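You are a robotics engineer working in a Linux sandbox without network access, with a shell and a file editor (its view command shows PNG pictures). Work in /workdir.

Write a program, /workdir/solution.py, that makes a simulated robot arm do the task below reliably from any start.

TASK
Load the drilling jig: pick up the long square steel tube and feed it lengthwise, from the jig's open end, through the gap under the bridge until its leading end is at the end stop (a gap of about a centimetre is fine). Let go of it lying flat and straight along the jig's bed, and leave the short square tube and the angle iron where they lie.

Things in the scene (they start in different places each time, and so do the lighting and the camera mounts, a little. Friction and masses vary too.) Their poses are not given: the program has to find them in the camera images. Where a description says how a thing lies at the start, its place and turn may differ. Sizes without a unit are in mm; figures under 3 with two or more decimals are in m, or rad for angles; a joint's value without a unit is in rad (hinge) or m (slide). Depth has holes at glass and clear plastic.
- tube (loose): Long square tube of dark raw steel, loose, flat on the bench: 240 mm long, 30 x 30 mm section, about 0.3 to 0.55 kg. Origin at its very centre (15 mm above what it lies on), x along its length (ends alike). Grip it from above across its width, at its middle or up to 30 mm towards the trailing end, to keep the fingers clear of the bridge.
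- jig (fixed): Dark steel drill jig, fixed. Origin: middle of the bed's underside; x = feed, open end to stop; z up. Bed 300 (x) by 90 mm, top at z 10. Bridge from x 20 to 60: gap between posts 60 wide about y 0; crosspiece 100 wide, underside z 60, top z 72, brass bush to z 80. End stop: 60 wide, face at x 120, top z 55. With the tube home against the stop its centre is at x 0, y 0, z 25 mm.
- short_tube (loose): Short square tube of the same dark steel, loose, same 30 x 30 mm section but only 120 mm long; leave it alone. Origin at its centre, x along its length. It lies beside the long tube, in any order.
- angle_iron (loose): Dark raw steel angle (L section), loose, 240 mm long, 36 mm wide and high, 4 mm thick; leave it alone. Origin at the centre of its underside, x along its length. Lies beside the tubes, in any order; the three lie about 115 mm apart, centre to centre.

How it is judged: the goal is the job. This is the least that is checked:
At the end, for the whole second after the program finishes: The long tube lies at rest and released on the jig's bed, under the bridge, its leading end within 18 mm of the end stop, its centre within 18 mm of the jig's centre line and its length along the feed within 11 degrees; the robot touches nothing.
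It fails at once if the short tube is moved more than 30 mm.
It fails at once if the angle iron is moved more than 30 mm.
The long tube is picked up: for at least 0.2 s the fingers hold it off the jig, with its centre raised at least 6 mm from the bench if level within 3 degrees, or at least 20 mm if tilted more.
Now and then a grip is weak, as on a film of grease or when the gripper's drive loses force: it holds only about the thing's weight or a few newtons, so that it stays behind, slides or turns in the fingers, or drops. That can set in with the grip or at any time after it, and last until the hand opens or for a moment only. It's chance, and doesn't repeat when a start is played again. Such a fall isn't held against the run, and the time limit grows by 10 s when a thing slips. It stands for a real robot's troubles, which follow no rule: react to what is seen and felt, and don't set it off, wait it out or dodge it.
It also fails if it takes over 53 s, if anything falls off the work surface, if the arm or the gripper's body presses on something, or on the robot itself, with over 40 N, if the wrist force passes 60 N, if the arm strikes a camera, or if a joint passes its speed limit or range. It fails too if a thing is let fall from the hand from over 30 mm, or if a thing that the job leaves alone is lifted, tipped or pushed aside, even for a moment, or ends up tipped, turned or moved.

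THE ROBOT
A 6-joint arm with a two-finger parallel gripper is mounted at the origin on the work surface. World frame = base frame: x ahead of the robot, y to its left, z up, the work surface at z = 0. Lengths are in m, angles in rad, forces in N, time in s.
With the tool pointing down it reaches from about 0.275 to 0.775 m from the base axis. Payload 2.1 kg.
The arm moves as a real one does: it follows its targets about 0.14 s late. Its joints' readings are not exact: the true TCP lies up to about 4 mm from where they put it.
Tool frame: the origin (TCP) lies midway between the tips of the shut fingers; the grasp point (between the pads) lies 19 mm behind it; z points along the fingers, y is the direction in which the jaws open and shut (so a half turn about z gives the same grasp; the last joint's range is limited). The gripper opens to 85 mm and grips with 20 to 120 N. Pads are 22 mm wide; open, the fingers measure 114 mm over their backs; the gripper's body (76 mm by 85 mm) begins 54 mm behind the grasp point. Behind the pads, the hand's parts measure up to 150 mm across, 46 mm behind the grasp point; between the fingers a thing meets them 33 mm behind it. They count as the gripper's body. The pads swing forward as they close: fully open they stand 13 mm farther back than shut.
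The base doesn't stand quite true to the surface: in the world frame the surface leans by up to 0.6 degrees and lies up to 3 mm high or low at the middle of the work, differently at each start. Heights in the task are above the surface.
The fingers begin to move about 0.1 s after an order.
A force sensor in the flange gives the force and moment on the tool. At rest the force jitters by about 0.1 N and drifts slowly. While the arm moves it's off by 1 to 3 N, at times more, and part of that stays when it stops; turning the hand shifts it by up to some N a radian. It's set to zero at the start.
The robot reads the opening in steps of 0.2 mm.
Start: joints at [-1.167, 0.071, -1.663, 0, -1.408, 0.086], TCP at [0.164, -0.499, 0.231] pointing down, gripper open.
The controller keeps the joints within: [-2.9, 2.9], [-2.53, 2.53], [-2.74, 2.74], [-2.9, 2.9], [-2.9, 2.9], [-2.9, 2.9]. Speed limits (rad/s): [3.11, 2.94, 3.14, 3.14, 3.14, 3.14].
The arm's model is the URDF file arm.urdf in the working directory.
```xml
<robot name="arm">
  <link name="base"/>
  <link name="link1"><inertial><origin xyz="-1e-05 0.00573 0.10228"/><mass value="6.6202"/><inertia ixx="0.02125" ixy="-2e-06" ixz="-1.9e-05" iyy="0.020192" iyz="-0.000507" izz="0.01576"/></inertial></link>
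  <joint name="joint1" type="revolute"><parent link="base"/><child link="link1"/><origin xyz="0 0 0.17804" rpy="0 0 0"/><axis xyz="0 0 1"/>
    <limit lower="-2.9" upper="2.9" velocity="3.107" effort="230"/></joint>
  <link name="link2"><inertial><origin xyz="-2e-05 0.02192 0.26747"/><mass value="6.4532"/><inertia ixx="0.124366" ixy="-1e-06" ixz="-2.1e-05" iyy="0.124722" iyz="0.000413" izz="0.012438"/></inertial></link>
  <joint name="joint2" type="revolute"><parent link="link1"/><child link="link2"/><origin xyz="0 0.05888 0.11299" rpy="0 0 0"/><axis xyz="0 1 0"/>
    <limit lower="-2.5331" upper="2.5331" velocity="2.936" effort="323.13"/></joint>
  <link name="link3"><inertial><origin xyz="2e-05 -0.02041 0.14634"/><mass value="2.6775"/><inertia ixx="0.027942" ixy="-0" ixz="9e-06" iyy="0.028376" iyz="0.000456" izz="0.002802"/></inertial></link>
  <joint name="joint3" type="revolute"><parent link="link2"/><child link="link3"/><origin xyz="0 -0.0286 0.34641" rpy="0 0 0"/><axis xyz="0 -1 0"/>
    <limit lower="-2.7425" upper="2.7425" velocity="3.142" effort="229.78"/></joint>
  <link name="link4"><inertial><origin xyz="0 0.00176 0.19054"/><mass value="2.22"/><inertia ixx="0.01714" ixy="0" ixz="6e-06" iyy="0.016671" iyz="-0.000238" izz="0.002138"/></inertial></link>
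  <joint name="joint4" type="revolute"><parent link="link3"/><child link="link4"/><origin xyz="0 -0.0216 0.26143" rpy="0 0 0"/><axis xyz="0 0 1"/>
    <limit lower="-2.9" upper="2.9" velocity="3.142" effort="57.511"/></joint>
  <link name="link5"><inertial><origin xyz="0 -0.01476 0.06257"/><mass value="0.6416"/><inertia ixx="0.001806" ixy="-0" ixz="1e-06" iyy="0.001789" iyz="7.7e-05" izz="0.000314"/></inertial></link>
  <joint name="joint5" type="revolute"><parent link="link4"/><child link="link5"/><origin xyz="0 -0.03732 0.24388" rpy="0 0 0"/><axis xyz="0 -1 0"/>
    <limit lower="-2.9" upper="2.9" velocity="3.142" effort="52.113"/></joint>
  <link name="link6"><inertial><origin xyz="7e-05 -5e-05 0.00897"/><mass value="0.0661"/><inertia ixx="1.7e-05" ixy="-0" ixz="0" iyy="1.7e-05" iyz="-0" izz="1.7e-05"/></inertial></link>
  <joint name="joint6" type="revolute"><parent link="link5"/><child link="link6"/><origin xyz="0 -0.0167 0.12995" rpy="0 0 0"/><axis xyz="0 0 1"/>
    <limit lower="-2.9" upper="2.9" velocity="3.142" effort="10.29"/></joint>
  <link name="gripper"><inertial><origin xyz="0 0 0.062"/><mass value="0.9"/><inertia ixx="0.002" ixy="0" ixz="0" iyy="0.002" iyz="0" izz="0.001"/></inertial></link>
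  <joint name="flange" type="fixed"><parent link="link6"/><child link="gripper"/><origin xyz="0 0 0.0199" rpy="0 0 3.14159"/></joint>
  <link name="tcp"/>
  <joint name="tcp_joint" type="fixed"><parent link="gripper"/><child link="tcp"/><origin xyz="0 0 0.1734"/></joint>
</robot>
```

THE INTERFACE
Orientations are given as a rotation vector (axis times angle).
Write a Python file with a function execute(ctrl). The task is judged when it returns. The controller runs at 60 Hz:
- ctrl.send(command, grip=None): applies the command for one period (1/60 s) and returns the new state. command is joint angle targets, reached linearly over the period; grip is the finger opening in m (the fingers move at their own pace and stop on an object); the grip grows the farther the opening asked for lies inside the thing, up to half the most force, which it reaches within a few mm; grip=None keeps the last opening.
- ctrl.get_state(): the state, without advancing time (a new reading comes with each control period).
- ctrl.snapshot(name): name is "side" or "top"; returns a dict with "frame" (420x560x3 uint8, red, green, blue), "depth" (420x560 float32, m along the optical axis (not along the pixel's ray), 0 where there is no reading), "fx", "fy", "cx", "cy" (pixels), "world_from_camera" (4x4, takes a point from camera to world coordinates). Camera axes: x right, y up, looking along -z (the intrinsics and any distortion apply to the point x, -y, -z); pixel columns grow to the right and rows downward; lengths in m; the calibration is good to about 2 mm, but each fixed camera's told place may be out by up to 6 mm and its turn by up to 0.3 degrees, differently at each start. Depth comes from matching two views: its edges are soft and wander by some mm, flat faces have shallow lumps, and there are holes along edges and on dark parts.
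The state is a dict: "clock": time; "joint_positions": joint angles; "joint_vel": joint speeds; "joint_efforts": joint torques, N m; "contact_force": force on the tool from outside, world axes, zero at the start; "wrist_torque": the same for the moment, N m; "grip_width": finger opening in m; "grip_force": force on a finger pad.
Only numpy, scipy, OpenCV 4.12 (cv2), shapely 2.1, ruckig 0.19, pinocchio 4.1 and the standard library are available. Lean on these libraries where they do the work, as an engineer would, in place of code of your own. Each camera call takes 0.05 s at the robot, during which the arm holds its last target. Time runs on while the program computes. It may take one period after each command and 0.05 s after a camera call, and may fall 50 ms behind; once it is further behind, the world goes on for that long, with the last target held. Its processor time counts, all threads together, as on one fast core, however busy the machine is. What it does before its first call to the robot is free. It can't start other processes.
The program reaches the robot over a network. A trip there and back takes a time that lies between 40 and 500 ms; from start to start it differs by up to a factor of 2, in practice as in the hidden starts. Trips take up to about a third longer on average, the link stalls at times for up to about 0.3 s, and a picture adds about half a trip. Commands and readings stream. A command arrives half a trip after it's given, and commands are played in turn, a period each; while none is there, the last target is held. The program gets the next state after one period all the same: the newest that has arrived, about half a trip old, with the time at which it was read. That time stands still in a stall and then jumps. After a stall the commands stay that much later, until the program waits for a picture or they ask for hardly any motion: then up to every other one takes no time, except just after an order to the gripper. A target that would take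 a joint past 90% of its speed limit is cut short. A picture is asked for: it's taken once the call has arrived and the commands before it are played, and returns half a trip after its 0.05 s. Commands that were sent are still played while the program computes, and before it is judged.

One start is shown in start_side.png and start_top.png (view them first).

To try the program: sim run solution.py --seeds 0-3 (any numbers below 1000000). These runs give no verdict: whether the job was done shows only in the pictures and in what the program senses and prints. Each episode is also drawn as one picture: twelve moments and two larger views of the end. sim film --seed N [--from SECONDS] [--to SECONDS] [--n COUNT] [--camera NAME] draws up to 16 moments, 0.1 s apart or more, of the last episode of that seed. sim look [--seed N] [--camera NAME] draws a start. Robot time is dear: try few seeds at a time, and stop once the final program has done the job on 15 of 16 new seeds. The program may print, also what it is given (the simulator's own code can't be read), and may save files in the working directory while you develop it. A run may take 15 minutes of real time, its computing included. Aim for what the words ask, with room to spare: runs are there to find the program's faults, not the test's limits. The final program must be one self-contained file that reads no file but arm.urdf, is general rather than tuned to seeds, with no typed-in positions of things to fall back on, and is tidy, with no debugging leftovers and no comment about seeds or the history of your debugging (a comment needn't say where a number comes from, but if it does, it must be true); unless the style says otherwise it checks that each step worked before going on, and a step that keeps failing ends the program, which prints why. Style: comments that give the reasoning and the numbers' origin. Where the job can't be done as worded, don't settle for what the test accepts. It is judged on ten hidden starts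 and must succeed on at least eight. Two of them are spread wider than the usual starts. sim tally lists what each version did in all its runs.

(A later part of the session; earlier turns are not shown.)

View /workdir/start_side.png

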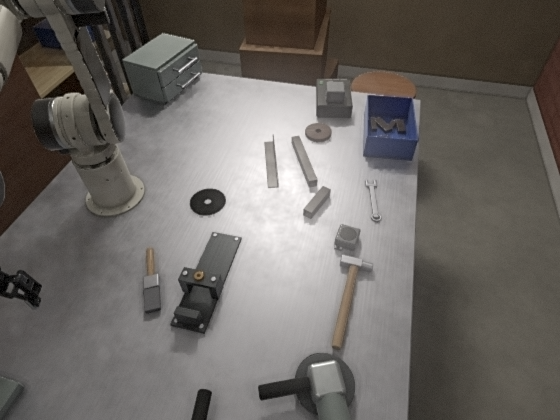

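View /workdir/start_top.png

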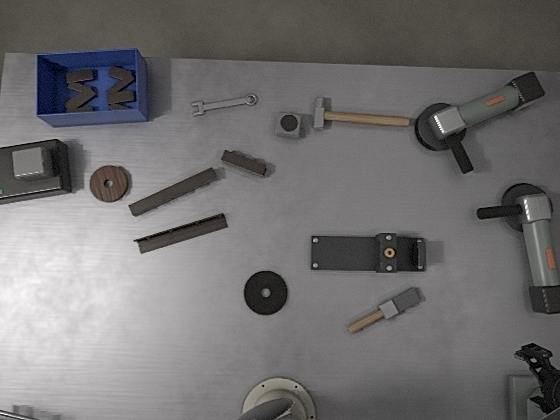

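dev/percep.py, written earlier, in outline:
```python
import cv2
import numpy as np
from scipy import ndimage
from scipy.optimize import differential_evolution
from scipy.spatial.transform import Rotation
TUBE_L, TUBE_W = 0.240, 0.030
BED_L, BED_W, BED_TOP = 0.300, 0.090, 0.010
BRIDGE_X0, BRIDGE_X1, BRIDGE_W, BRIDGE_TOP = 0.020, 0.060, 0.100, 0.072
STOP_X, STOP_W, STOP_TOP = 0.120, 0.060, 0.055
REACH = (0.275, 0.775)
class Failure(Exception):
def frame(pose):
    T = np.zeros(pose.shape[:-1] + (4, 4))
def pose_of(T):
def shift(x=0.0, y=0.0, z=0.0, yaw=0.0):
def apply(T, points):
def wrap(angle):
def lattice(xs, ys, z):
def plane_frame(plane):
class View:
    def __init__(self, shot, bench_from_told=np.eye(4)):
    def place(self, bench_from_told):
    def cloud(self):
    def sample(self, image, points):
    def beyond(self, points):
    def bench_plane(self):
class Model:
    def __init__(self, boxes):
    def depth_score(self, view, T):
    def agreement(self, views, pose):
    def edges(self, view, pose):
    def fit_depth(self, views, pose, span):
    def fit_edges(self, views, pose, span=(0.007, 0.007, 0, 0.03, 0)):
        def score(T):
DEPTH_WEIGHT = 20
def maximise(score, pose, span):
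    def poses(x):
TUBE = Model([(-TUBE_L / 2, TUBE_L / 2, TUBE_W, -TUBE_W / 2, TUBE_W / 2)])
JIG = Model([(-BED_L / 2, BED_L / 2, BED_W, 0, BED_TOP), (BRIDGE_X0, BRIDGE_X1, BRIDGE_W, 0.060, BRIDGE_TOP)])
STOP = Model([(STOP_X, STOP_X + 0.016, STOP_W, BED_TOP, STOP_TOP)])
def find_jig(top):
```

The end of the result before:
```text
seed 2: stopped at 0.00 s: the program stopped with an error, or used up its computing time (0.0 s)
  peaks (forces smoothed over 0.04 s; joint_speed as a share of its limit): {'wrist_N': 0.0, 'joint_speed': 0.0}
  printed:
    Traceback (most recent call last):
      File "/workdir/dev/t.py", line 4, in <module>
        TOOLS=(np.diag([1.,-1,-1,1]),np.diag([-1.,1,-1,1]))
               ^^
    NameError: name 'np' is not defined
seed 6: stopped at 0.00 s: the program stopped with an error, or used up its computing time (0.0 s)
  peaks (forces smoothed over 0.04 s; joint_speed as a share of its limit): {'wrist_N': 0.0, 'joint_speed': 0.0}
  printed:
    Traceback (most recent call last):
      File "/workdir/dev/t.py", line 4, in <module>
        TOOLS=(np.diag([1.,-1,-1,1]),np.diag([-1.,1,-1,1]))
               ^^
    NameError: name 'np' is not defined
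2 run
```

```bash
cd /workdir; sed -i '1i import numpy as np' dev/head.py; cat dev/head.py dev/percep.py dev/motion.py dev/exp.py dev/log.py > dev/t.py; sim run dev/t.py --seeds 2,6
cat > dev/plot.py <<'E'
import sys,pickle,numpy as np,cv2,pinocchio as pin
S,shots,marks=pickle.load(open(sys.argv[1],'rb'))
m=pin.buildModelFromUrdf('arm.urdf');d=m.createData();f=m.getFrameId('tcp')
def fk(q): pin.framesForwardKinematics(m,d,np.array(q)); return d.oMf[f].homogeneous.copy()
T=np.array([fk(s[2]['joint_positions']) for s in S]);C=np.array([fk(s[0]) for s in S])
F=np.array([s[2]['contact_force'] for s in S]);M=np.array([s[2]['wrist_torque'] for s in S])
Mt=np.einsum('nij,ni->nj',T[:,:3,:3],M)
rows=[('F world',F,None),('M tool',Mt,None),('gripF',np.array([[s[2]['grip_force']] for s in S]),None),('width',np.array([[s[2]['grip_width']*1e3] for s in S]),None),('z meas,cmd',np.c_[T[:,2,3],C[:,2,3]].clip(0,.1)*1e3,None)]
W,H=1900,280;out=[]
for n,Y,_ in rows:
    im=np.full((H,W,3),255,'u1');lo,hi=Y.min(),Y.max()+1e-9
    if n[0]=='F': lo,hi=max(lo,-12),min(hi,12)
    if n[0]=='M': lo,hi=max(lo,-.8),min(hi,.8)
    for v in np.linspace(lo,hi,6):
        y=int(H-10-(v-lo)/(hi-lo)*(H-30));cv2.line(im,(0,y),(W,y),(225,)*3);cv2.putText(im,'%.2f'%v,(0,y),0,.4,(0,0,0))
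    for j,(k,a) in enumerate(marks):
        x=int(k/len(S)*W);cv2.line(im,(x,0),(x,H),(180,)*3);cv2.putText(im,str(a[0])[:10],(x,12+12*(j%2)),0,.4,(0,0,0))
    for j in range(Y.shape[1]):
        cv2.polylines(im,[np.c_[np.arange(len(S))/len(S)*W,H-10-(Y[:,j]-lo)/(hi-lo)*(H-30)].astype('i4')],False,[(0,0,255),(0,160,0),(255,0,0)][j])
    cv2.putText(im,n,(60,40),0,.6,(0,0,0));out.append(im)
cv2.imwrite('dev/p.png',np.vstack(out))
im=[s[2]['frame'][...,::-1] for s in shots][:16]
while len(im)%4: im.append(im[0]*0)
cv2.imwrite('dev/s.png',np.vstack([np.hstack(im[i:i+4]) for i in range(0,len(im),4)]))
E
```

```text
seed 2: ran (21.27 s, 0.45 s of it while the program computed)
  peaks (forces smoothed over 0.04 s; joint_speed as a share of its limit): {'wrist_N': 22.77, 'joint_speed': 0.58}
  printed:
    [1.0] [0.53955918 0.26208086 0.015      0.58513343 0.        ] [ 0.53284612 -0.11515041  0.         -1.81202564  0.        ] [ 0.00028673  0.00182066  0.         -0.00037037  0.        ] [ 0.00529321  0.00816065 -0.00058099]
    [2.6] descend
    [4.2] close
    [5.0] lift
    [6.1] look
    [6.8] carry
    [8.3] lower
    [9.3] look
    [10.0] feed
    [12.7] down
    [15.0] stop [ 0.5412075  -0.08116384  0.01959485 -1.81202564  0.        ]
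    [15.7] open
    [16.2] up
    dev/log_346873.pkl
seed 6: ran (21.33 s, 0.47 s of it while the program computed)
  peaks (forces smoothed over 0.04 s; joint_speed as a share of its limit): {'wrist_N': 30.69, 'joint_speed': 0.58}
  printed:
    [0.9] [0.4825126  0.29073155 0.015      0.83731362 0.        ] [ 0.51646701 -0.11614049  0.         -1.64375463  0.        ] [ 0.00229625  0.00278573  0.         -0.00318744  0.        ] [-0.00497752 -0.00049796  0.00098811]
    [2.5] descend
    [4.2] close
    [5.0] lift
    [6.0] look
    [6.6] carry
    [8.2] lower
    [9.2] look
    [9.7] feed
    [12.4] down
    [15.2] stop [ 0.51901829 -0.0812336   0.01767818 -1.64375463  0.        ]
    [15.8] open
    [16.3] up
    dev/log_383119.pkl
seed 2 drawn, picture: /workdir/pics/film_20_2.png
seed 6 drawn, picture: /workdir/pics/film_20_6.png
2 run
```

```bash
cd /workdir; python3 dev/plot.py dev/log_383119.pkl; cp dev/p.png dev/p2.png;  python3 dev/plot.py dev/log_346873.pkl
```

View /workdir/dev/p.png

View /workdir/dev/p2.png

View /workdir/dev/s.png

View /workdir/pics/film_20_2.png

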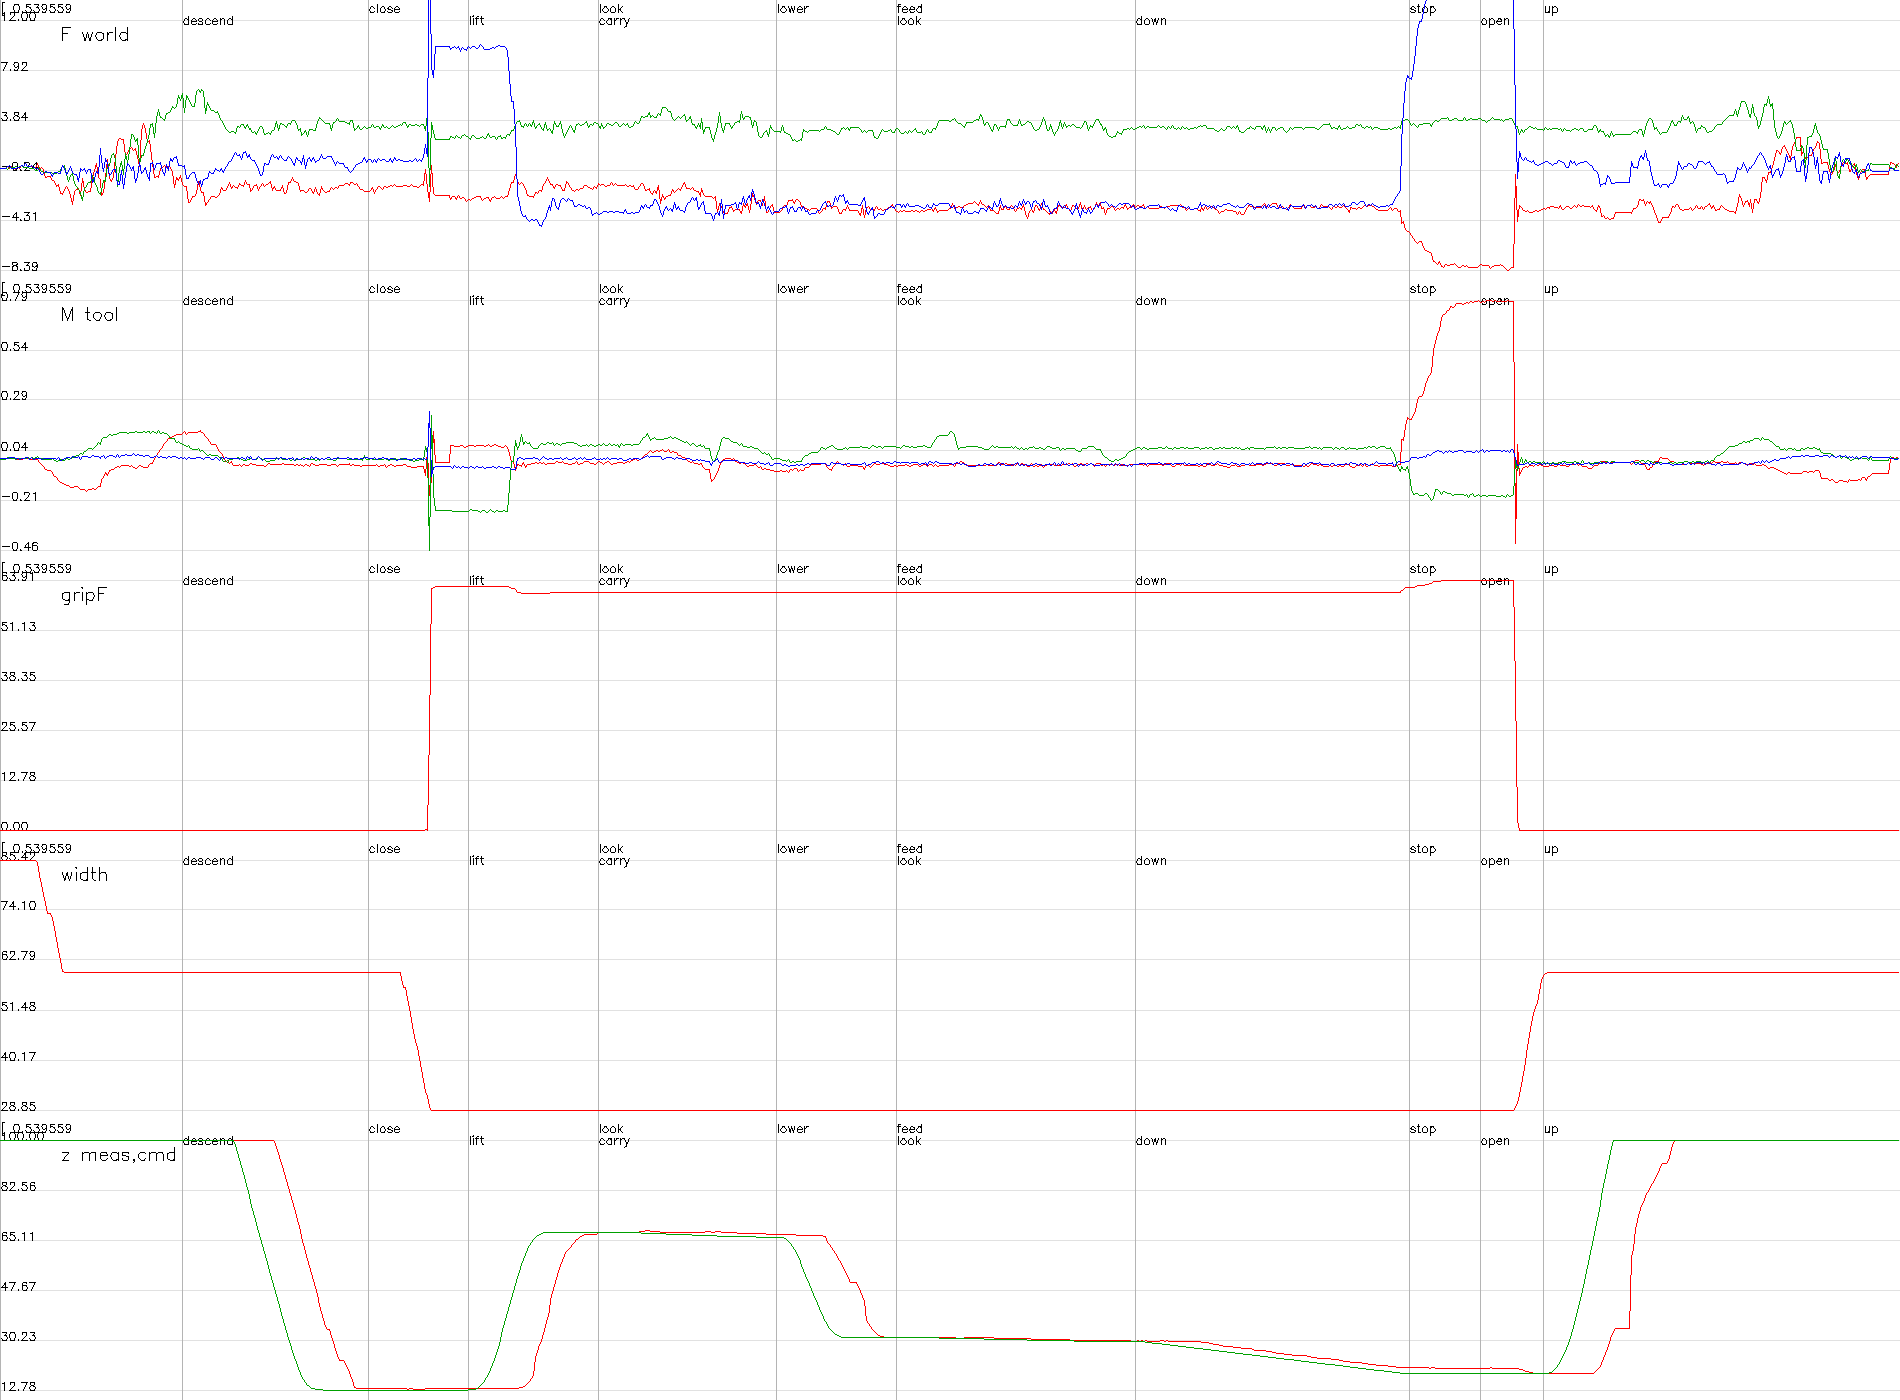

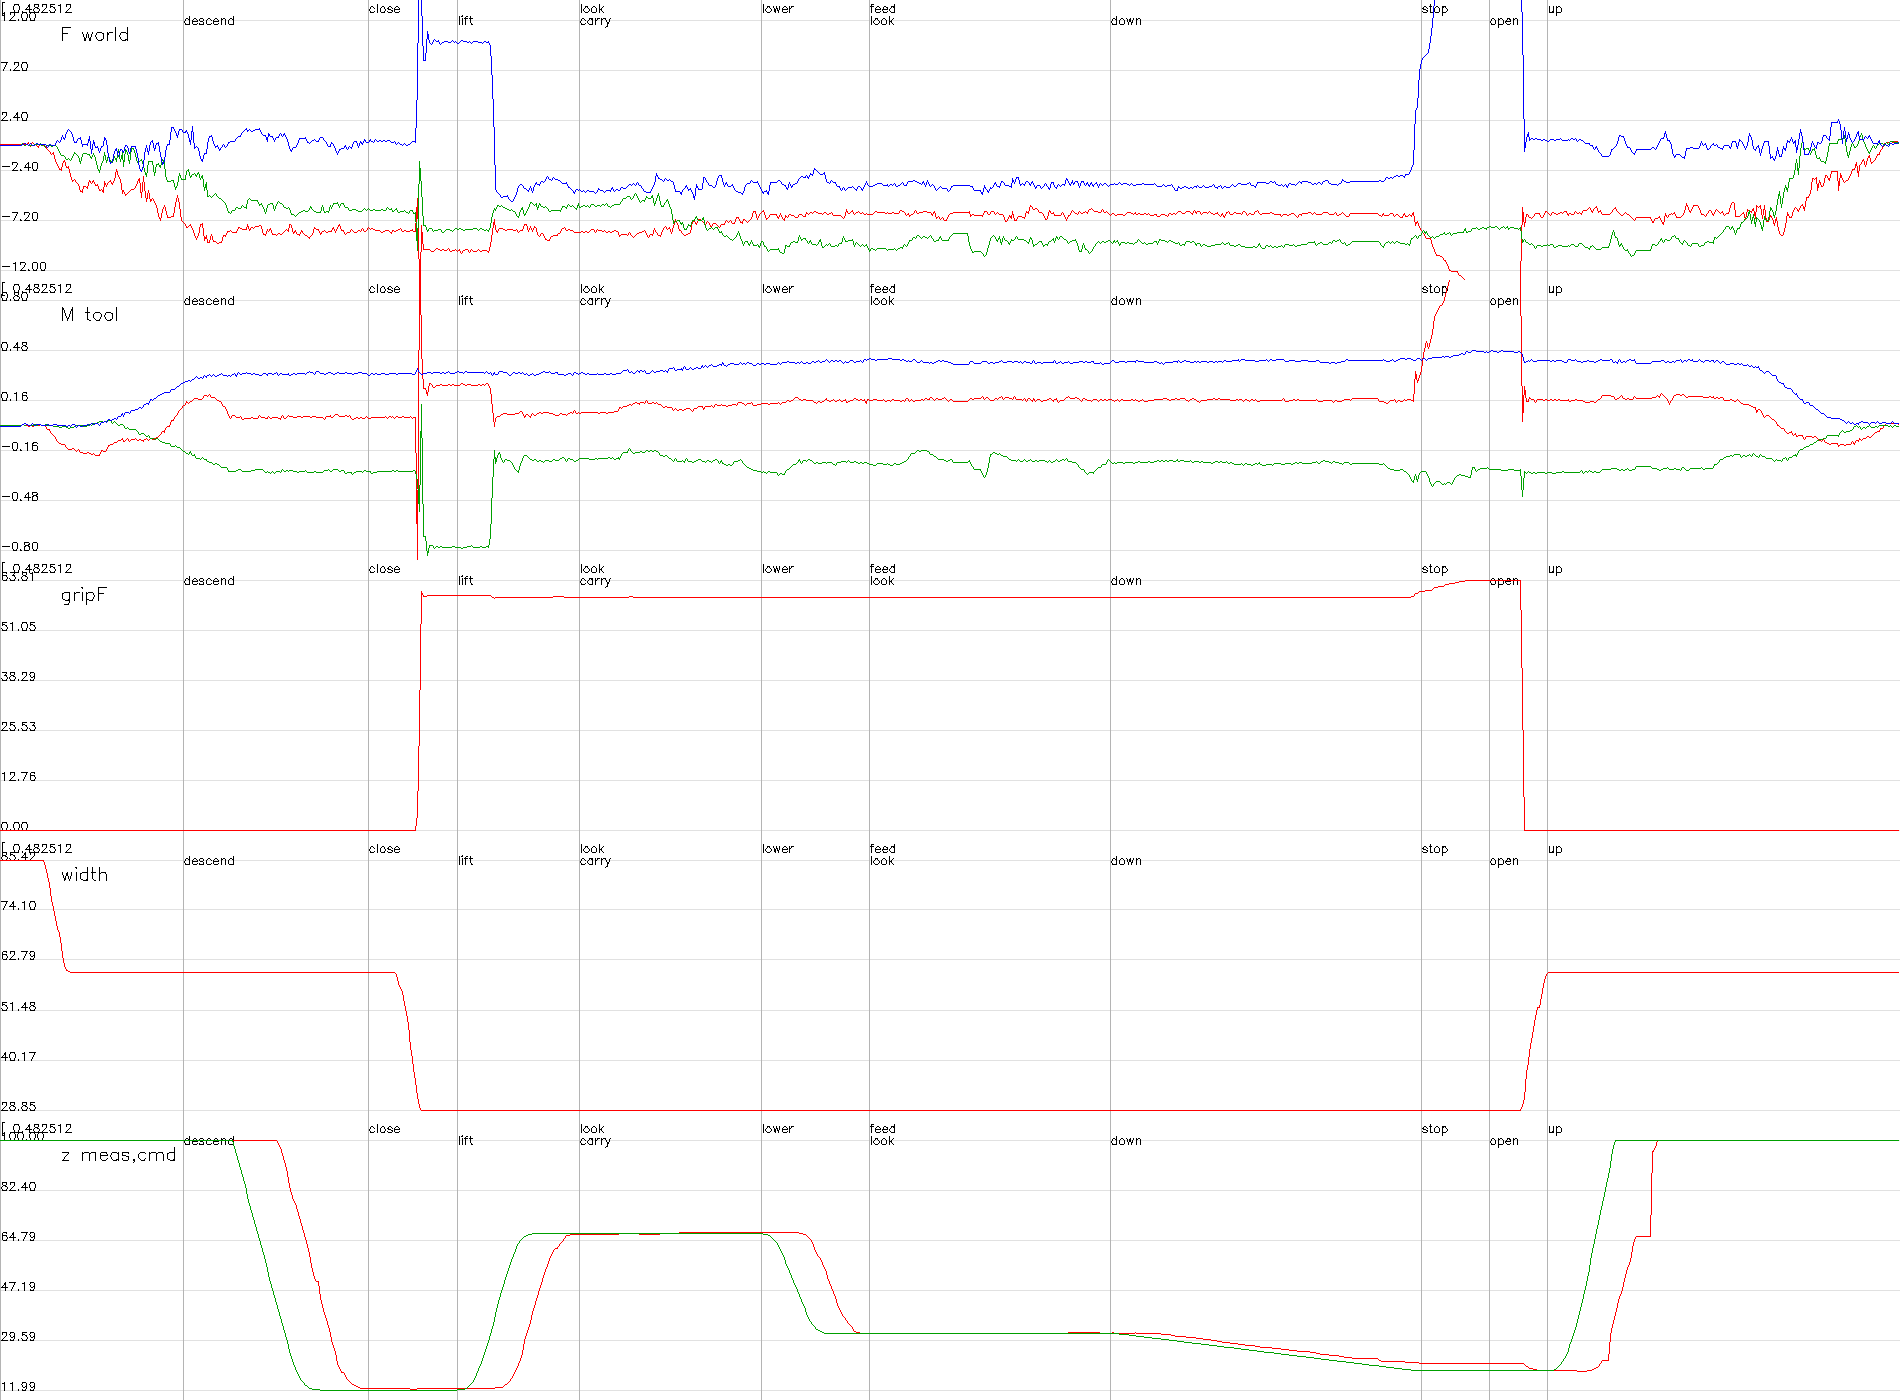

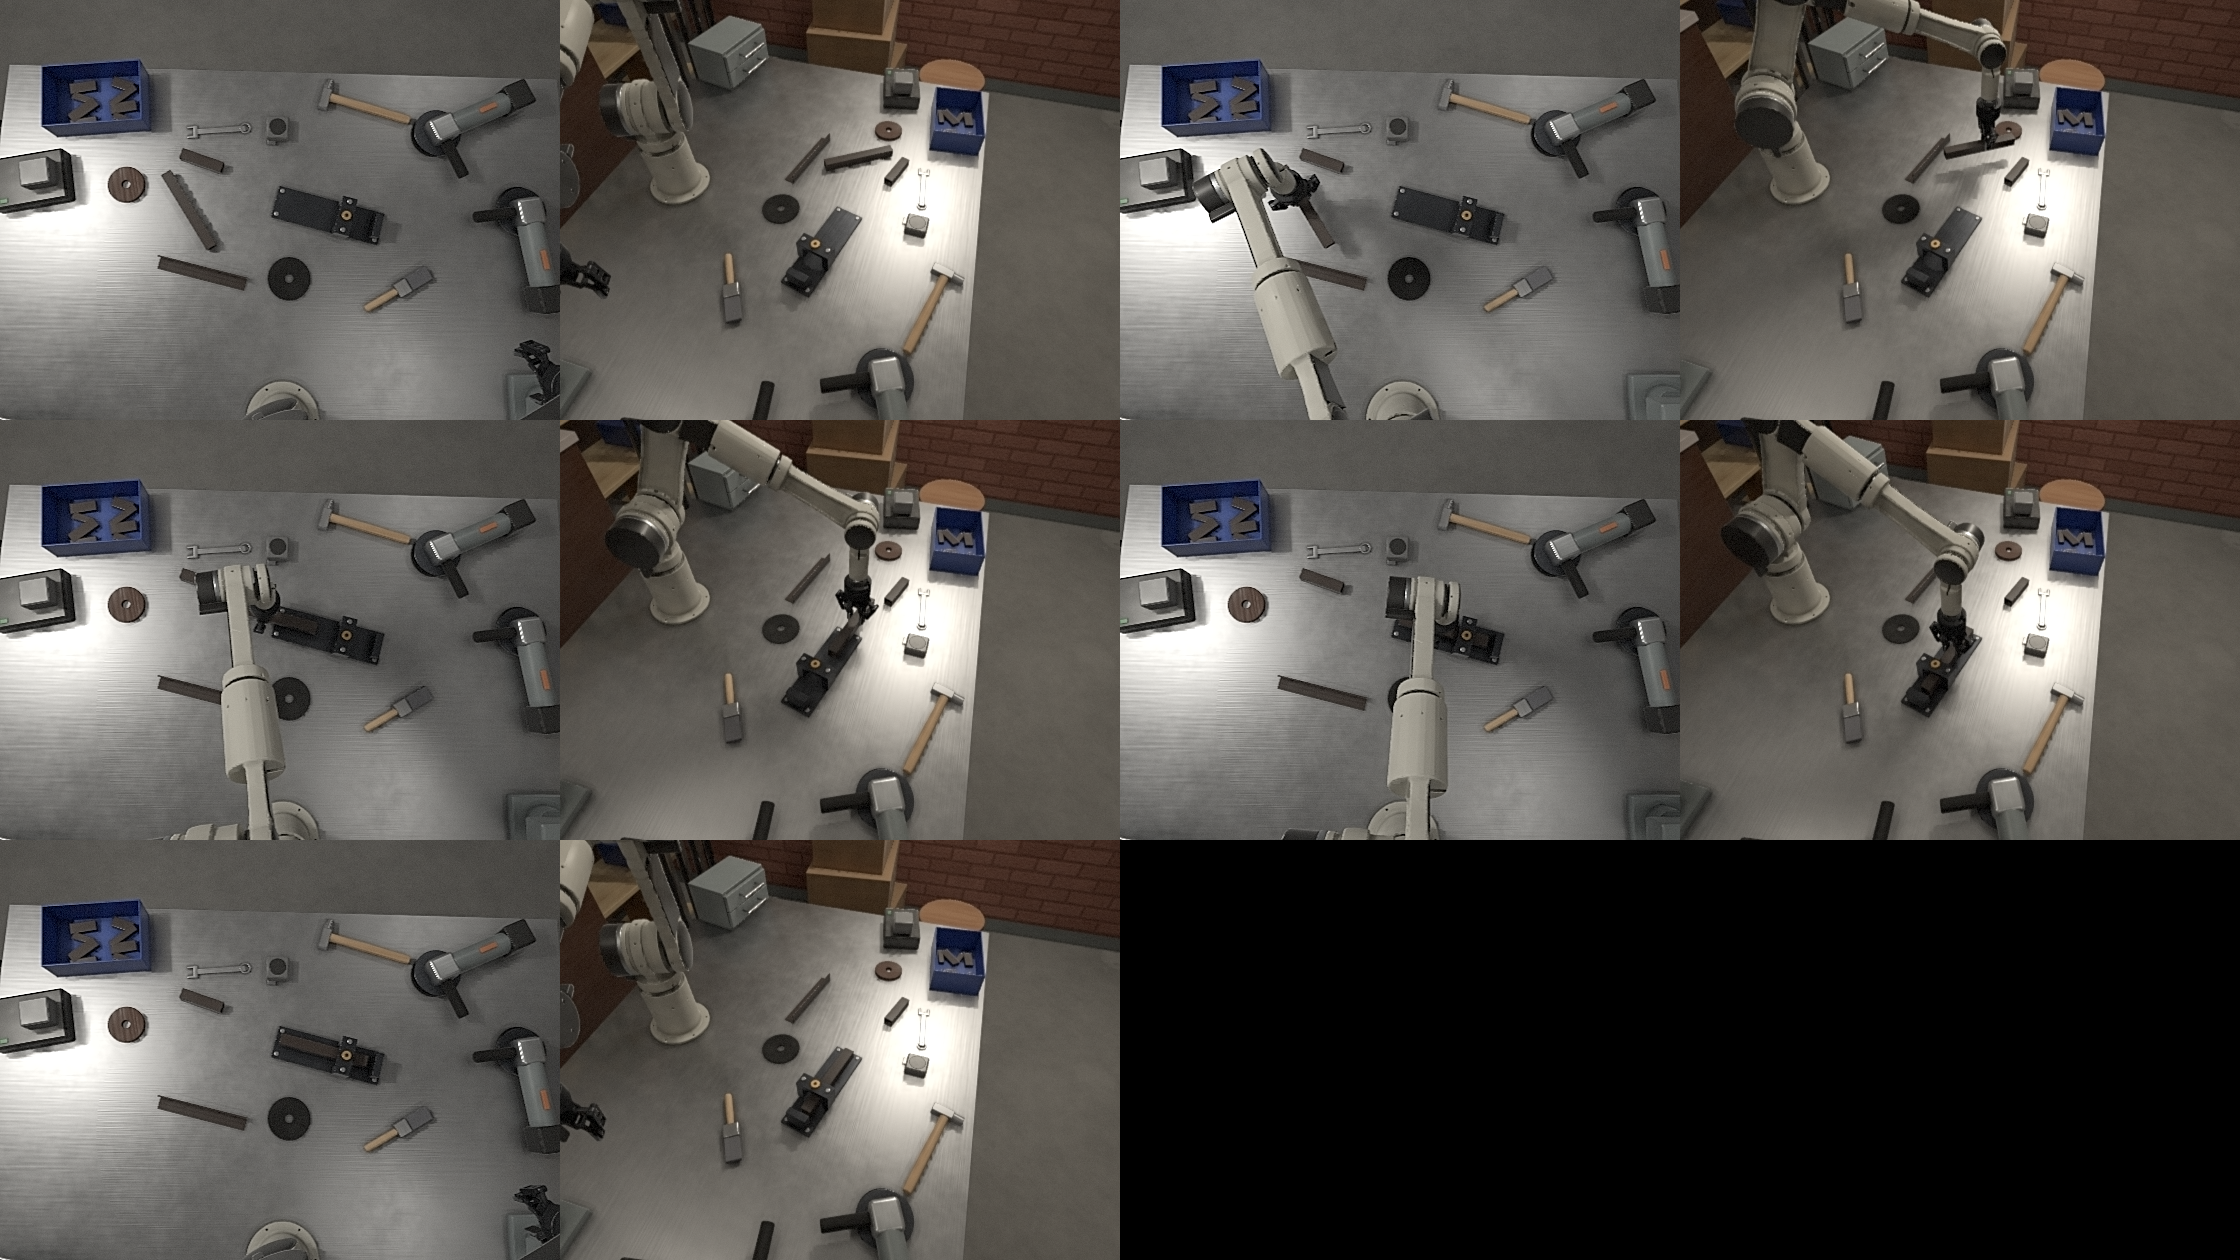

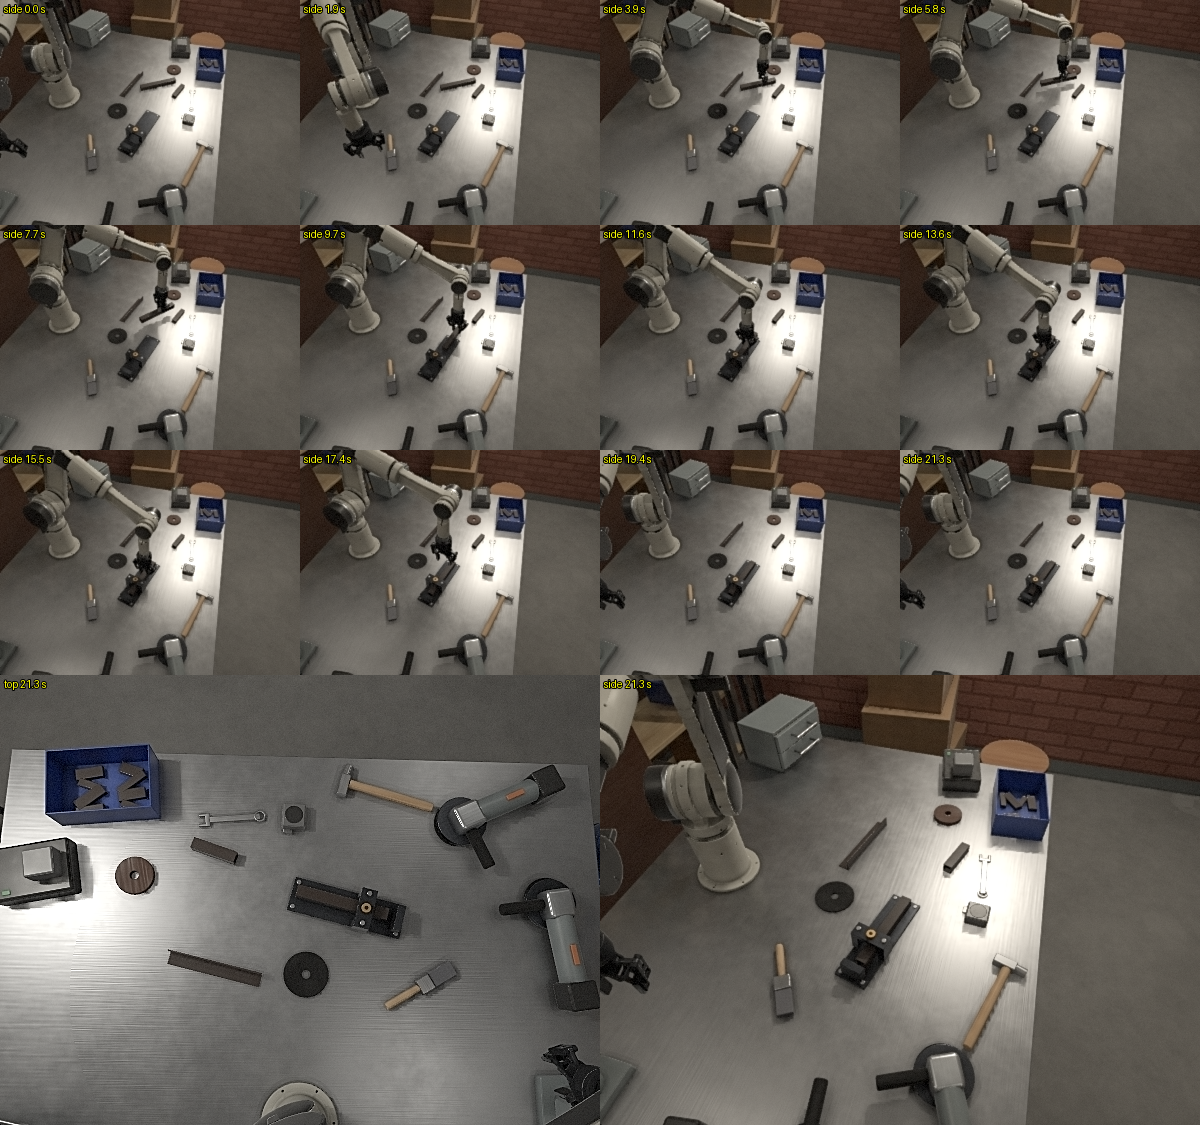

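```bash
cd /workdir; cat > dev/c.py <<'E'
import sys,pickle; sys.path.insert(0,'dev')
from percep import *
import percep
TUBE.face[:,2]-=.004; TUBE.rim[:,2]-=.004
def draw(view,M,pose,im,k=4):
    for a,b in M.edges(view,pose):
        p=apply(view.inverse,apply(frame(pose),(a+b)/2));s=view.shot
        for x,y,z in p: cv2.circle(im,(int(round((s['cx']+s['fx']*x/-z+.5)*k-.5)),int(round((s['cy']-s['fy']*y/-z+.5)*k-.5))),1,(0,0,255),-1)
rows=[]
for f in sys.argv[1:]:
    S,shots,marks=pickle.load(open(f,'rb'))
    V=[View(s[2]) for s in shots[:2]];pl=[v.bench_plane() for v in V]
    for v,p in zip(V,pl): v.place(np.linalg.inv(plane_frame(p)))
    top,side=V; jig=find_jig(top); tube=marks[0][1][0].copy()
    js=JIG.fit_edges([side],JIG.fit_depth([side],jig,(.025,.025,0,.02,0)))
    side.place(shift(*(jig-js)[:2])@side.bench_from_told)
    J=lambda x,z: pose_of(frame(jig)@shift(x-.12,0,z+.015))
    if abs(wrap(tube[3]-jig[3]))>np.pi/2: tube[3]+=np.pi
    r=[[],[]]
    for i,e in enumerate([tube+[0,0,.055,0,0],J(-.04,.02),J(.1,.02),J(.1,.01)]):
        W=[View(shots[2+2*i+k][2],V[k].bench_from_told) for k in(0,1)]
        g=lambda p:np.round(pose_of(np.linalg.inv(frame(e))@frame(p))*[1e3,1e3,1e3,57.3,57.3],1)
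        for n,w in(('top ',W[:1]),('side',W[1:]),('both',W)):
            p=TUBE.fit_depth(w,e,(.02,.018,.015,0,.2));p2=p.copy();p2[2]=e[2];p2[4]=0;p3=TUBE.fit_edges(w,p2,(.008,.007,0,0,0))
            print(i,n,g(p),g(p3),np.round(TUBE.agreement(w,p3),2))
        p4=TUBE.fit_edges(W,p,(.008,.007,.005,0,.04)); print('   free',g(p4))
        for k in(0,1):
            im=cv2.resize(W[k].shot['frame'][...,::-1],None,fx=4,fy=4,interpolation=cv2.INTER_CUBIC);im=(255*(im/255.)**.6).astype('u1');draw(W[k],TUBE,p3,im)
            c=apply(W[k].inverse,p3[None,:3])[0];s=W[k].shot;u=int(4*(s['cx']+s['fx']*c[0]/-c[2]));v=int(4*(s['cy']-s['fy']*c[1]/-c[2]))
            r[k].append(im[v-200:v+200,u-240:u+240])
    rows+=[np.hstack(x) for x in r]
cv2.imwrite('dev/d.png',np.vstack(rows))
E
OMP_NUM_THREADS=1 python3 dev/c.py dev/log_346873.pkl dev/log_383119.pkl
```

View /workdir/dev/d.png

```text
0 top  [-3.1 -0.8  2.1  0.   6.7] [-0.4  1.5  0.   0.  -0. ] [0.39 0.04]
0 side [ 1.9  3.9 -0.9 -0.   0.3] [ 0.2 -0.   0.   0.  -0. ] [0.56 0.11]
0 both [-2.6  1.  -3.1  0.  -0.4] [-0.1  1.1  0.   0.  -0. ] [0.5  0.05]
   free [ 0.   1.   0.1  0.  -0. ]
1 top  [-0.7  5.4  6.1  0.   7.1] [ 2.8  0.2  0.   0.  -0. ] [0.28 0.07]
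1 side [ 0.1  4.6 -1.3  0.   0.4] [ 4.5  5.7  0.   0.  -0. ] [0.53 0.  ]
1 both [-2.   4.9 -0.4  0.   1.4] [ 3.6  5.2  0.   0.  -0. ] [0.45 0.01]
   free [ 3.1  5.1 -1.9  0.  -0.2]
2 top  [-0.9  3.   4.6  0.   3.4] [ 3.9  0.5  0.   0.  -0. ] [0.09 0.01]
2 side [ 1.8  6.2 -2.7  0.  -1.1] [ 3.7  4.   0.   0.  -0. ] [0.33 0.01]
2 both [ 1.1  3.3 -4.   0.  -0.9] [ 3.6  4.3  0.   0.  -0. ] [0.25 0.01]
   free [ 3.2  4.2 -0.6  0.  -0.6]
3 top  [ 1.9  6.   0.1  0.  -0. ] [ 3.3  6.4  0.   0.  -0. ] [0.68 0.  ]
3 side [ 8.9  6.6 -0.1  0.  -0.3] [ 3.9  5.3  0.   0.  -0. ] [0.65 0.  ]
3 both [-1.   6.4 -0.2  0.  -1.1] [ 3.3  6.2  0.   0.  -0. ] [0.67 0.  ]
   free [ 3.8  6.2  0.7  0.  -0.5]
0 top  [-3.4 -2.6 -1.  -0.   9.1] [ 1.  -0.9  0.  -0.  -0. ] [0.33 0.09]
0 side [ -6.3   6.5 -10.5  -0.   -5.8] [-3.6  0.5  0.  -0.  -0. ] [0.39 0.16]
0 both [ -8.2   4.9 -11.7   0.   -6.5] [-1.6 -0.5  0.  -0.  -0. ] [0.31 0.13]
   free [-3.1 -1.2 -6.7 -0.  -4.3]
1 top  [-3.  -1.1 10.3 -0.  10.5] [-4.8 -1.5  0.  -0.  -0. ] [0.28 0.01]
1 side [-5.5  3.9  4.5 -0.   1.9] [-2.3  0.6  0.  -0.  -0. ] [0.44 0.03]
1 both [-6.5  2.1  4.9 -0.   2.5] [-2.6  0.3  0.  -0.  -0. ] [0.36 0.04]
   free [-5.1 -0.8  1.8  0.   2.4]
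2 top  [-5.  -3.4 12.1 -0.   9.2] [-4.8 -0.4  0.  -0.  -0. ] [0.09 0.01]
2 side [-7.8  2.3  6.  -0.   3.2] [-1.4 -0.8  0.  -0.  -0. ] [0.31 0.  ]
2 both [-6.8  0.4  5.9  0.   3.1] [-2.9 -0.5  0.  -0.  -0. ] [0.19 0.01]
   free [-4.6 -0.2  3.3 -0.   2.7]
3 top  [-3.7 -1.5 -0.2 -0.   0.2] [-8.   0.3  0.  -0.  -0. ] [0.65 0.03]
3 side [-2.   2.6  1.  -0.   0.6] [-2.3  0.7  0.  -0.  -0. ] [0.59 0.  ]
3 both [-3.   0.5 -0.2 -0.   0.9] [-2.4  0.4  0.  -0.  -0. ] [0.62 0.  ]
   free [-2.5  0.5 -0.2 -0.   0.1]
```

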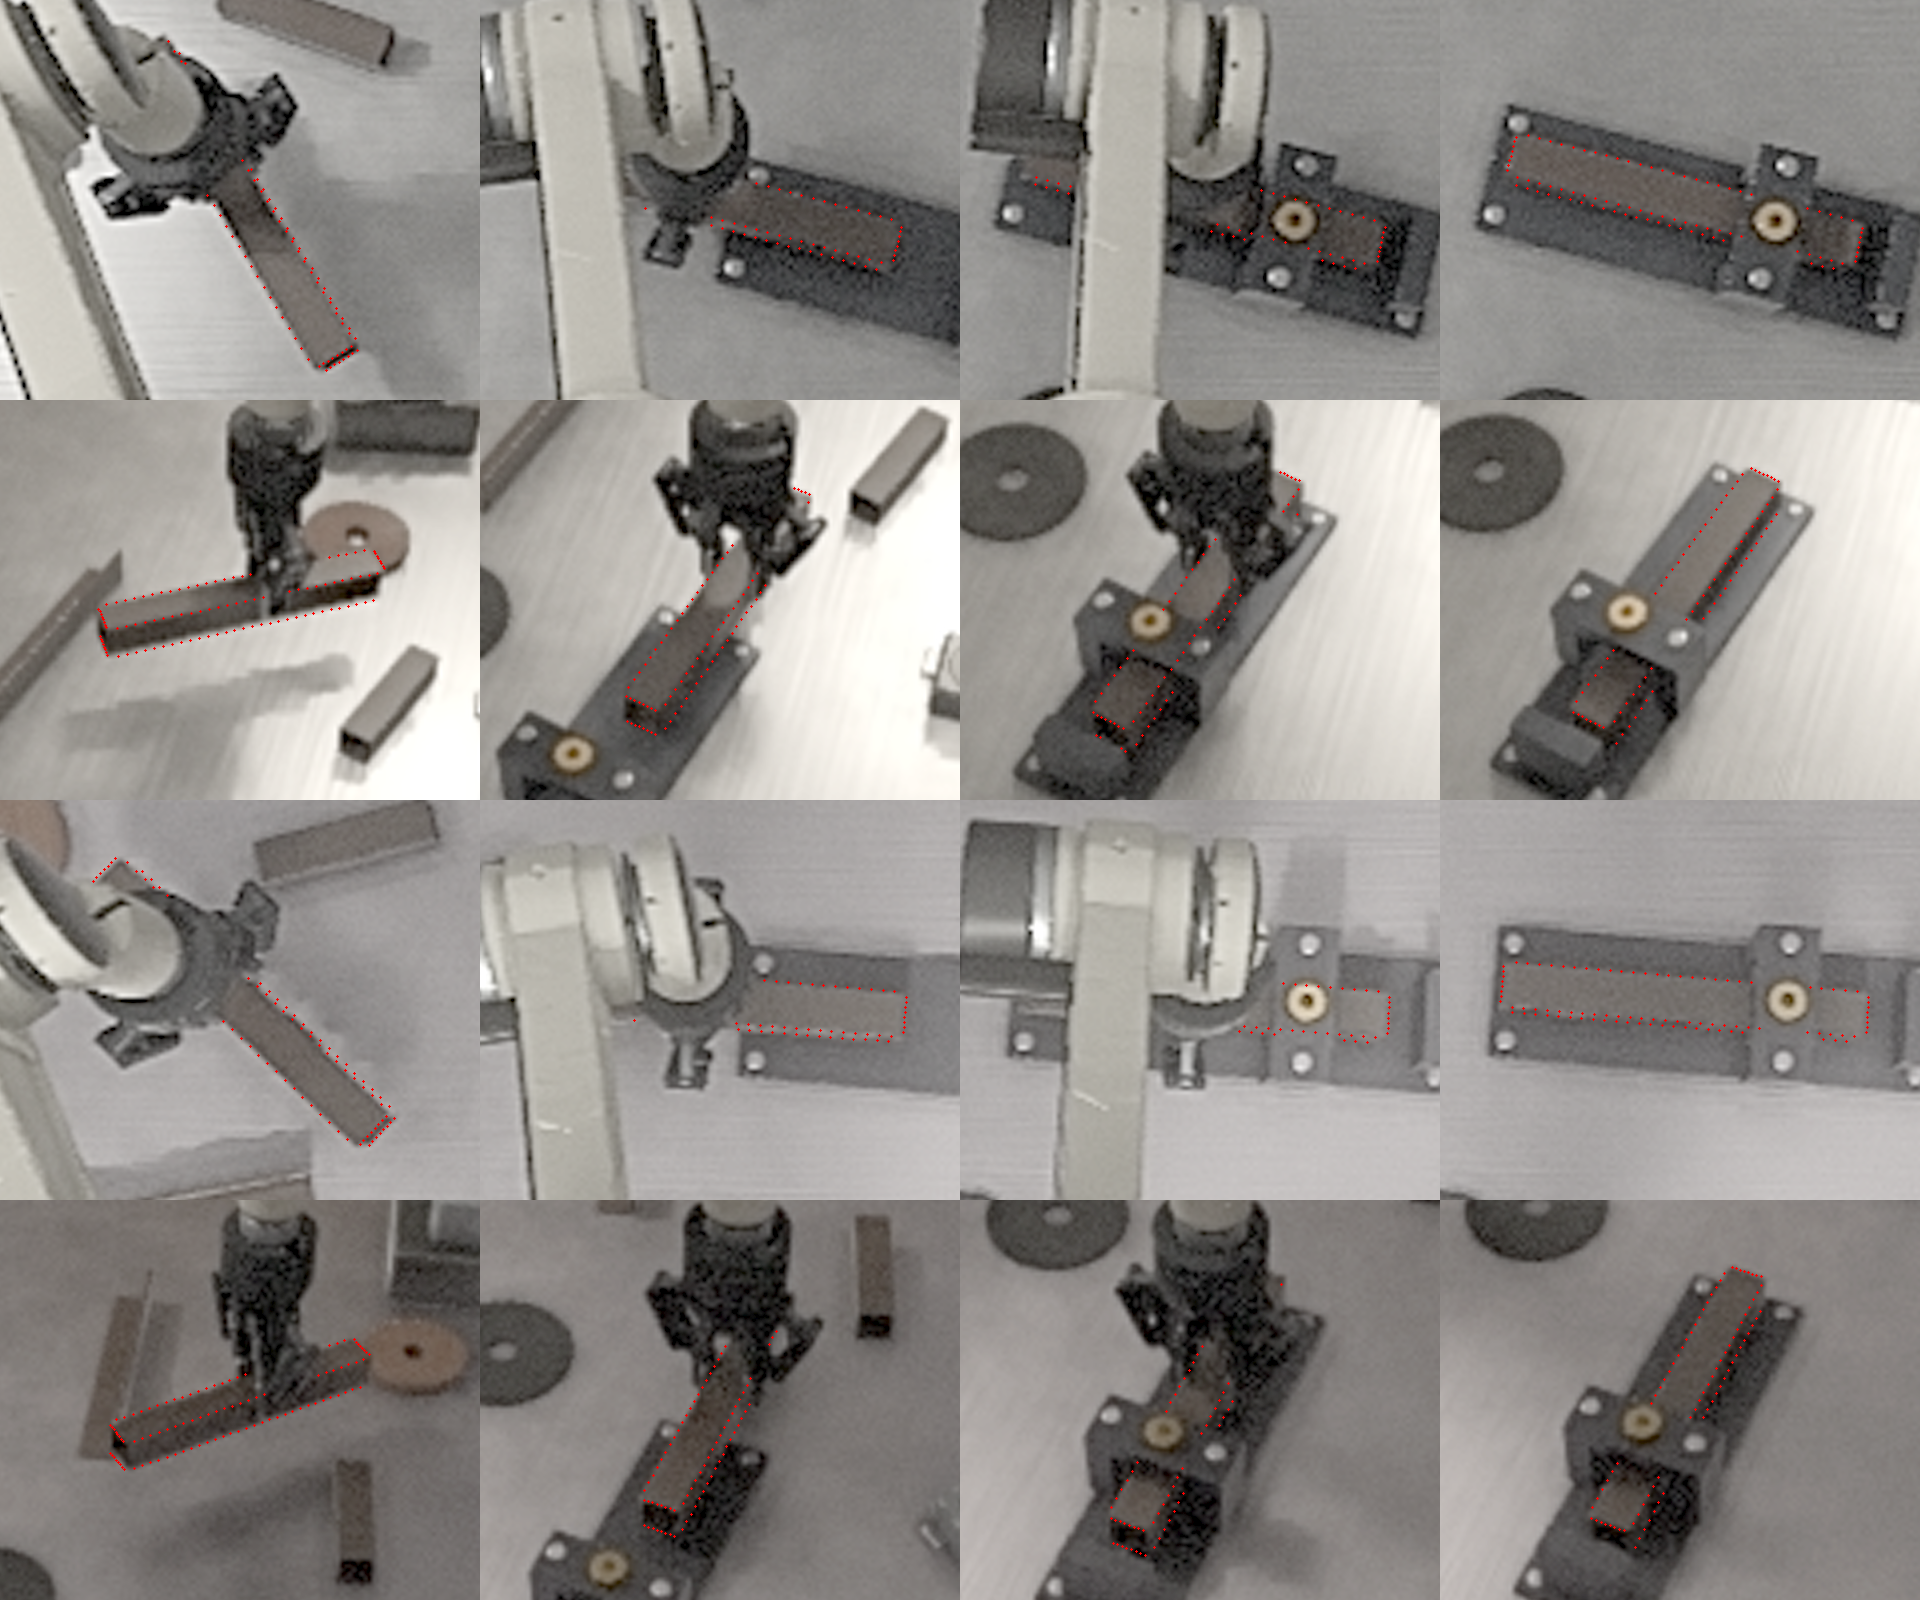

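```bash
cd /workdir; cat > dev/c2.py <<'E'
exec(open('dev/c.py').read().split("    r=[[],[]]")[0]+'''
    off={'dev/log_346873.pkl':[(0,1),(3.5,5.5),(3.5,5.5),(3.5,6)],'dev/log_383119.pkl':[(-1,-.5),(-2.5,.3),(-2.5,.3),(-2.5,.4)]}[f]
    for i,e in enumerate([tube+[0,0,.055,0,0],J(-.04,.02),J(.1,.02),J(.1,.01)]):
        if i==2: continue
        for k in(0,1):
            w=View(shots[2+2*i+k][2],V[k].bench_from_told)
            for y in(-.01,0,.01):
                P=apply(frame([e])@shift(*np.array(off[i])/1e3),lattice(np.linspace(-.11,.11,17),[y],.015))
                print(i,k,y,np.clip(np.round(w.beyond(P)[0]*1e3),-99,99).astype(int))
''')
E
python3 dev/c2.py dev/log_346873.pkl dev/log_383119.pkl
```

```text
0 0 -0.01 [-99 -99 -99 -99 -99 -99 -99  -8   2   6  14  16  11   9   8   6  13]
0 0 0 [-99 -99 -99 -99 -99 -99 -99  -5  -1   0   0   3   3   3  -1   0   4]
0 0 0.01 [ 18 -55 -99 -99 -99 -99 -99  -1   5   3   8  11  10  11   9   6  11]
0 1 -0.01 [ 44  15   3 -28 -79 -91 -59 -10  53  37  18  18  20  31  51  39  28]
0 1 0 [ 12   1  -1  -5 -40 -66 -64 -20   3  11   3   6   6   4   7   8   6]
0 1 0.01 [  7   2   5   7   2 -28 -45 -25   5   4   4   4   5   3   3   6   4]
1 0 -0.01 [-99 -99 -99 -99 -99 -99 -99 -98 -24   5   4   0   1   4   8   6  11]
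1 0 0 [-99 -99 -99 -99 -99 -99 -99 -99 -99  -3   1  -2  -2   3   4   4  11]
1 0 0.01 [-99 -99 -99 -99 -99 -99 -99 -99 -99 -22   9   4   4  10  14  15  17]
1 1 -0.01 [-99 -99 -99 -99 -72  -2   3  -1  17  15  15  14   8   8  13  10   8]
1 1 0 [-99 -99 -99 -86 -73 -50  -9   2   2   2   5   4   0  -4  -2   3   2]
1 1 0.01 [-32 -99 -87 -53 -42 -46 -27  -4   5   6   8  10   6   3   3   4   3]
3 0 -0.01 [  4   2   5   7  10   7   2   1   4   4   0 -22 -36 -41 -19   2   9]
3 0 0 [  2  -1  -3  -1   0   3   2   1   0   1   0 -30 -37 -38 -19   0   6]
3 0 0.01 [  6   4   0   1   8  11  11  12   6   6   6 -23 -34 -34 -11   2  14]
3 1 -0.01 [ 13   9   8  13  13  11  11   9   8  -6 -43 -46 -39 -11   8   4   1]
3 1 0 [  6  -4  -6  -3   0   1   0   1   4  -3 -36 -40 -37 -13   1   2   0]
3 1 0.01 [  6  -1  -2   1   4   3   1   3   9   4 -31 -37 -35  -8   3   2   4]
0 0 -0.01 [-99 -99 -99 -99 -99 -99 -99 -99  -8   6   8  10   6   6   9  17  37]
0 0 0 [-41 -99 -99 -99 -99 -99 -99 -99  -7   1   2   3   0  -1   1   2   5]
0 0 0.01 [  1 -41 -99 -99 -99 -99 -99 -99  -7   7  10  12   7  14  23  18   6]
0 1 -0.01 [ 65  27 -78 -99 -99 -69 -42 -19   5  37  79  96  99  76  59  39  26]
0 1 0 [ 21  21 -30 -82 -87 -72 -45 -18  -2   7  32  38  25  19  13   6   6]
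0 1 0.01 [ 29  14   1 -26 -60 -58 -47 -23  -1   2  10  14  12   6   4   2   5]
1 0 -0.01 [-99 -99 -99 -99 -99 -99 -99 -99 -99 -55  -4  -2   3   2   3   5   8]
1 0 0 [-99 -99 -99 -99 -99 -99 -99 -99 -99 -99  -6  -3  -1   2   3   0   3]
1 0 0.01 [-99 -99 -99 -99 -99 -99 -99 -99 -99 -99   3   8   4  18  23  18  19]
1 1 -0.01 [-99 -99 -99 -99 -82 -14   6  -2  -2   5  18   9   2   3   7  20  34]
1 1 0 [-99 -99 -99 -93 -84 -52 -11   0  -2  -4  -7  -7  -4   0   0   0   3]
1 1 0.01 [-99 -99 -83 -43 -53 -54 -32  -8  -1   0  -3  -4  -4   1   1   1   2]
3 0 -0.01 [ -2   0   0   2   3   4   4   3   2   6  13   3 -32 -33 -18   1   5]
3 0 0 [  1   0   1  -1  -4  -2  -2   2   3   2  -1 -13 -38 -38 -18   2   4]
3 0 0.01 [ 13   9   6  12  11   7   5   5   4   5   4 -15 -40 -39 -15  21  14]
3 1 -0.01 [ 16   3   0   5  18  25  21  12  10   6 -31 -49 -40 -30   8   9   7]
3 1 0 [ -2  -5  -4  -5  -1   3   3   2   1  -1 -29 -41 -38 -21   1   2   2]
3 1 0.01 [ -3  -6  -2   2   1   3   1   1   3   2 -32 -40 -37 -20   4   5   6]
```

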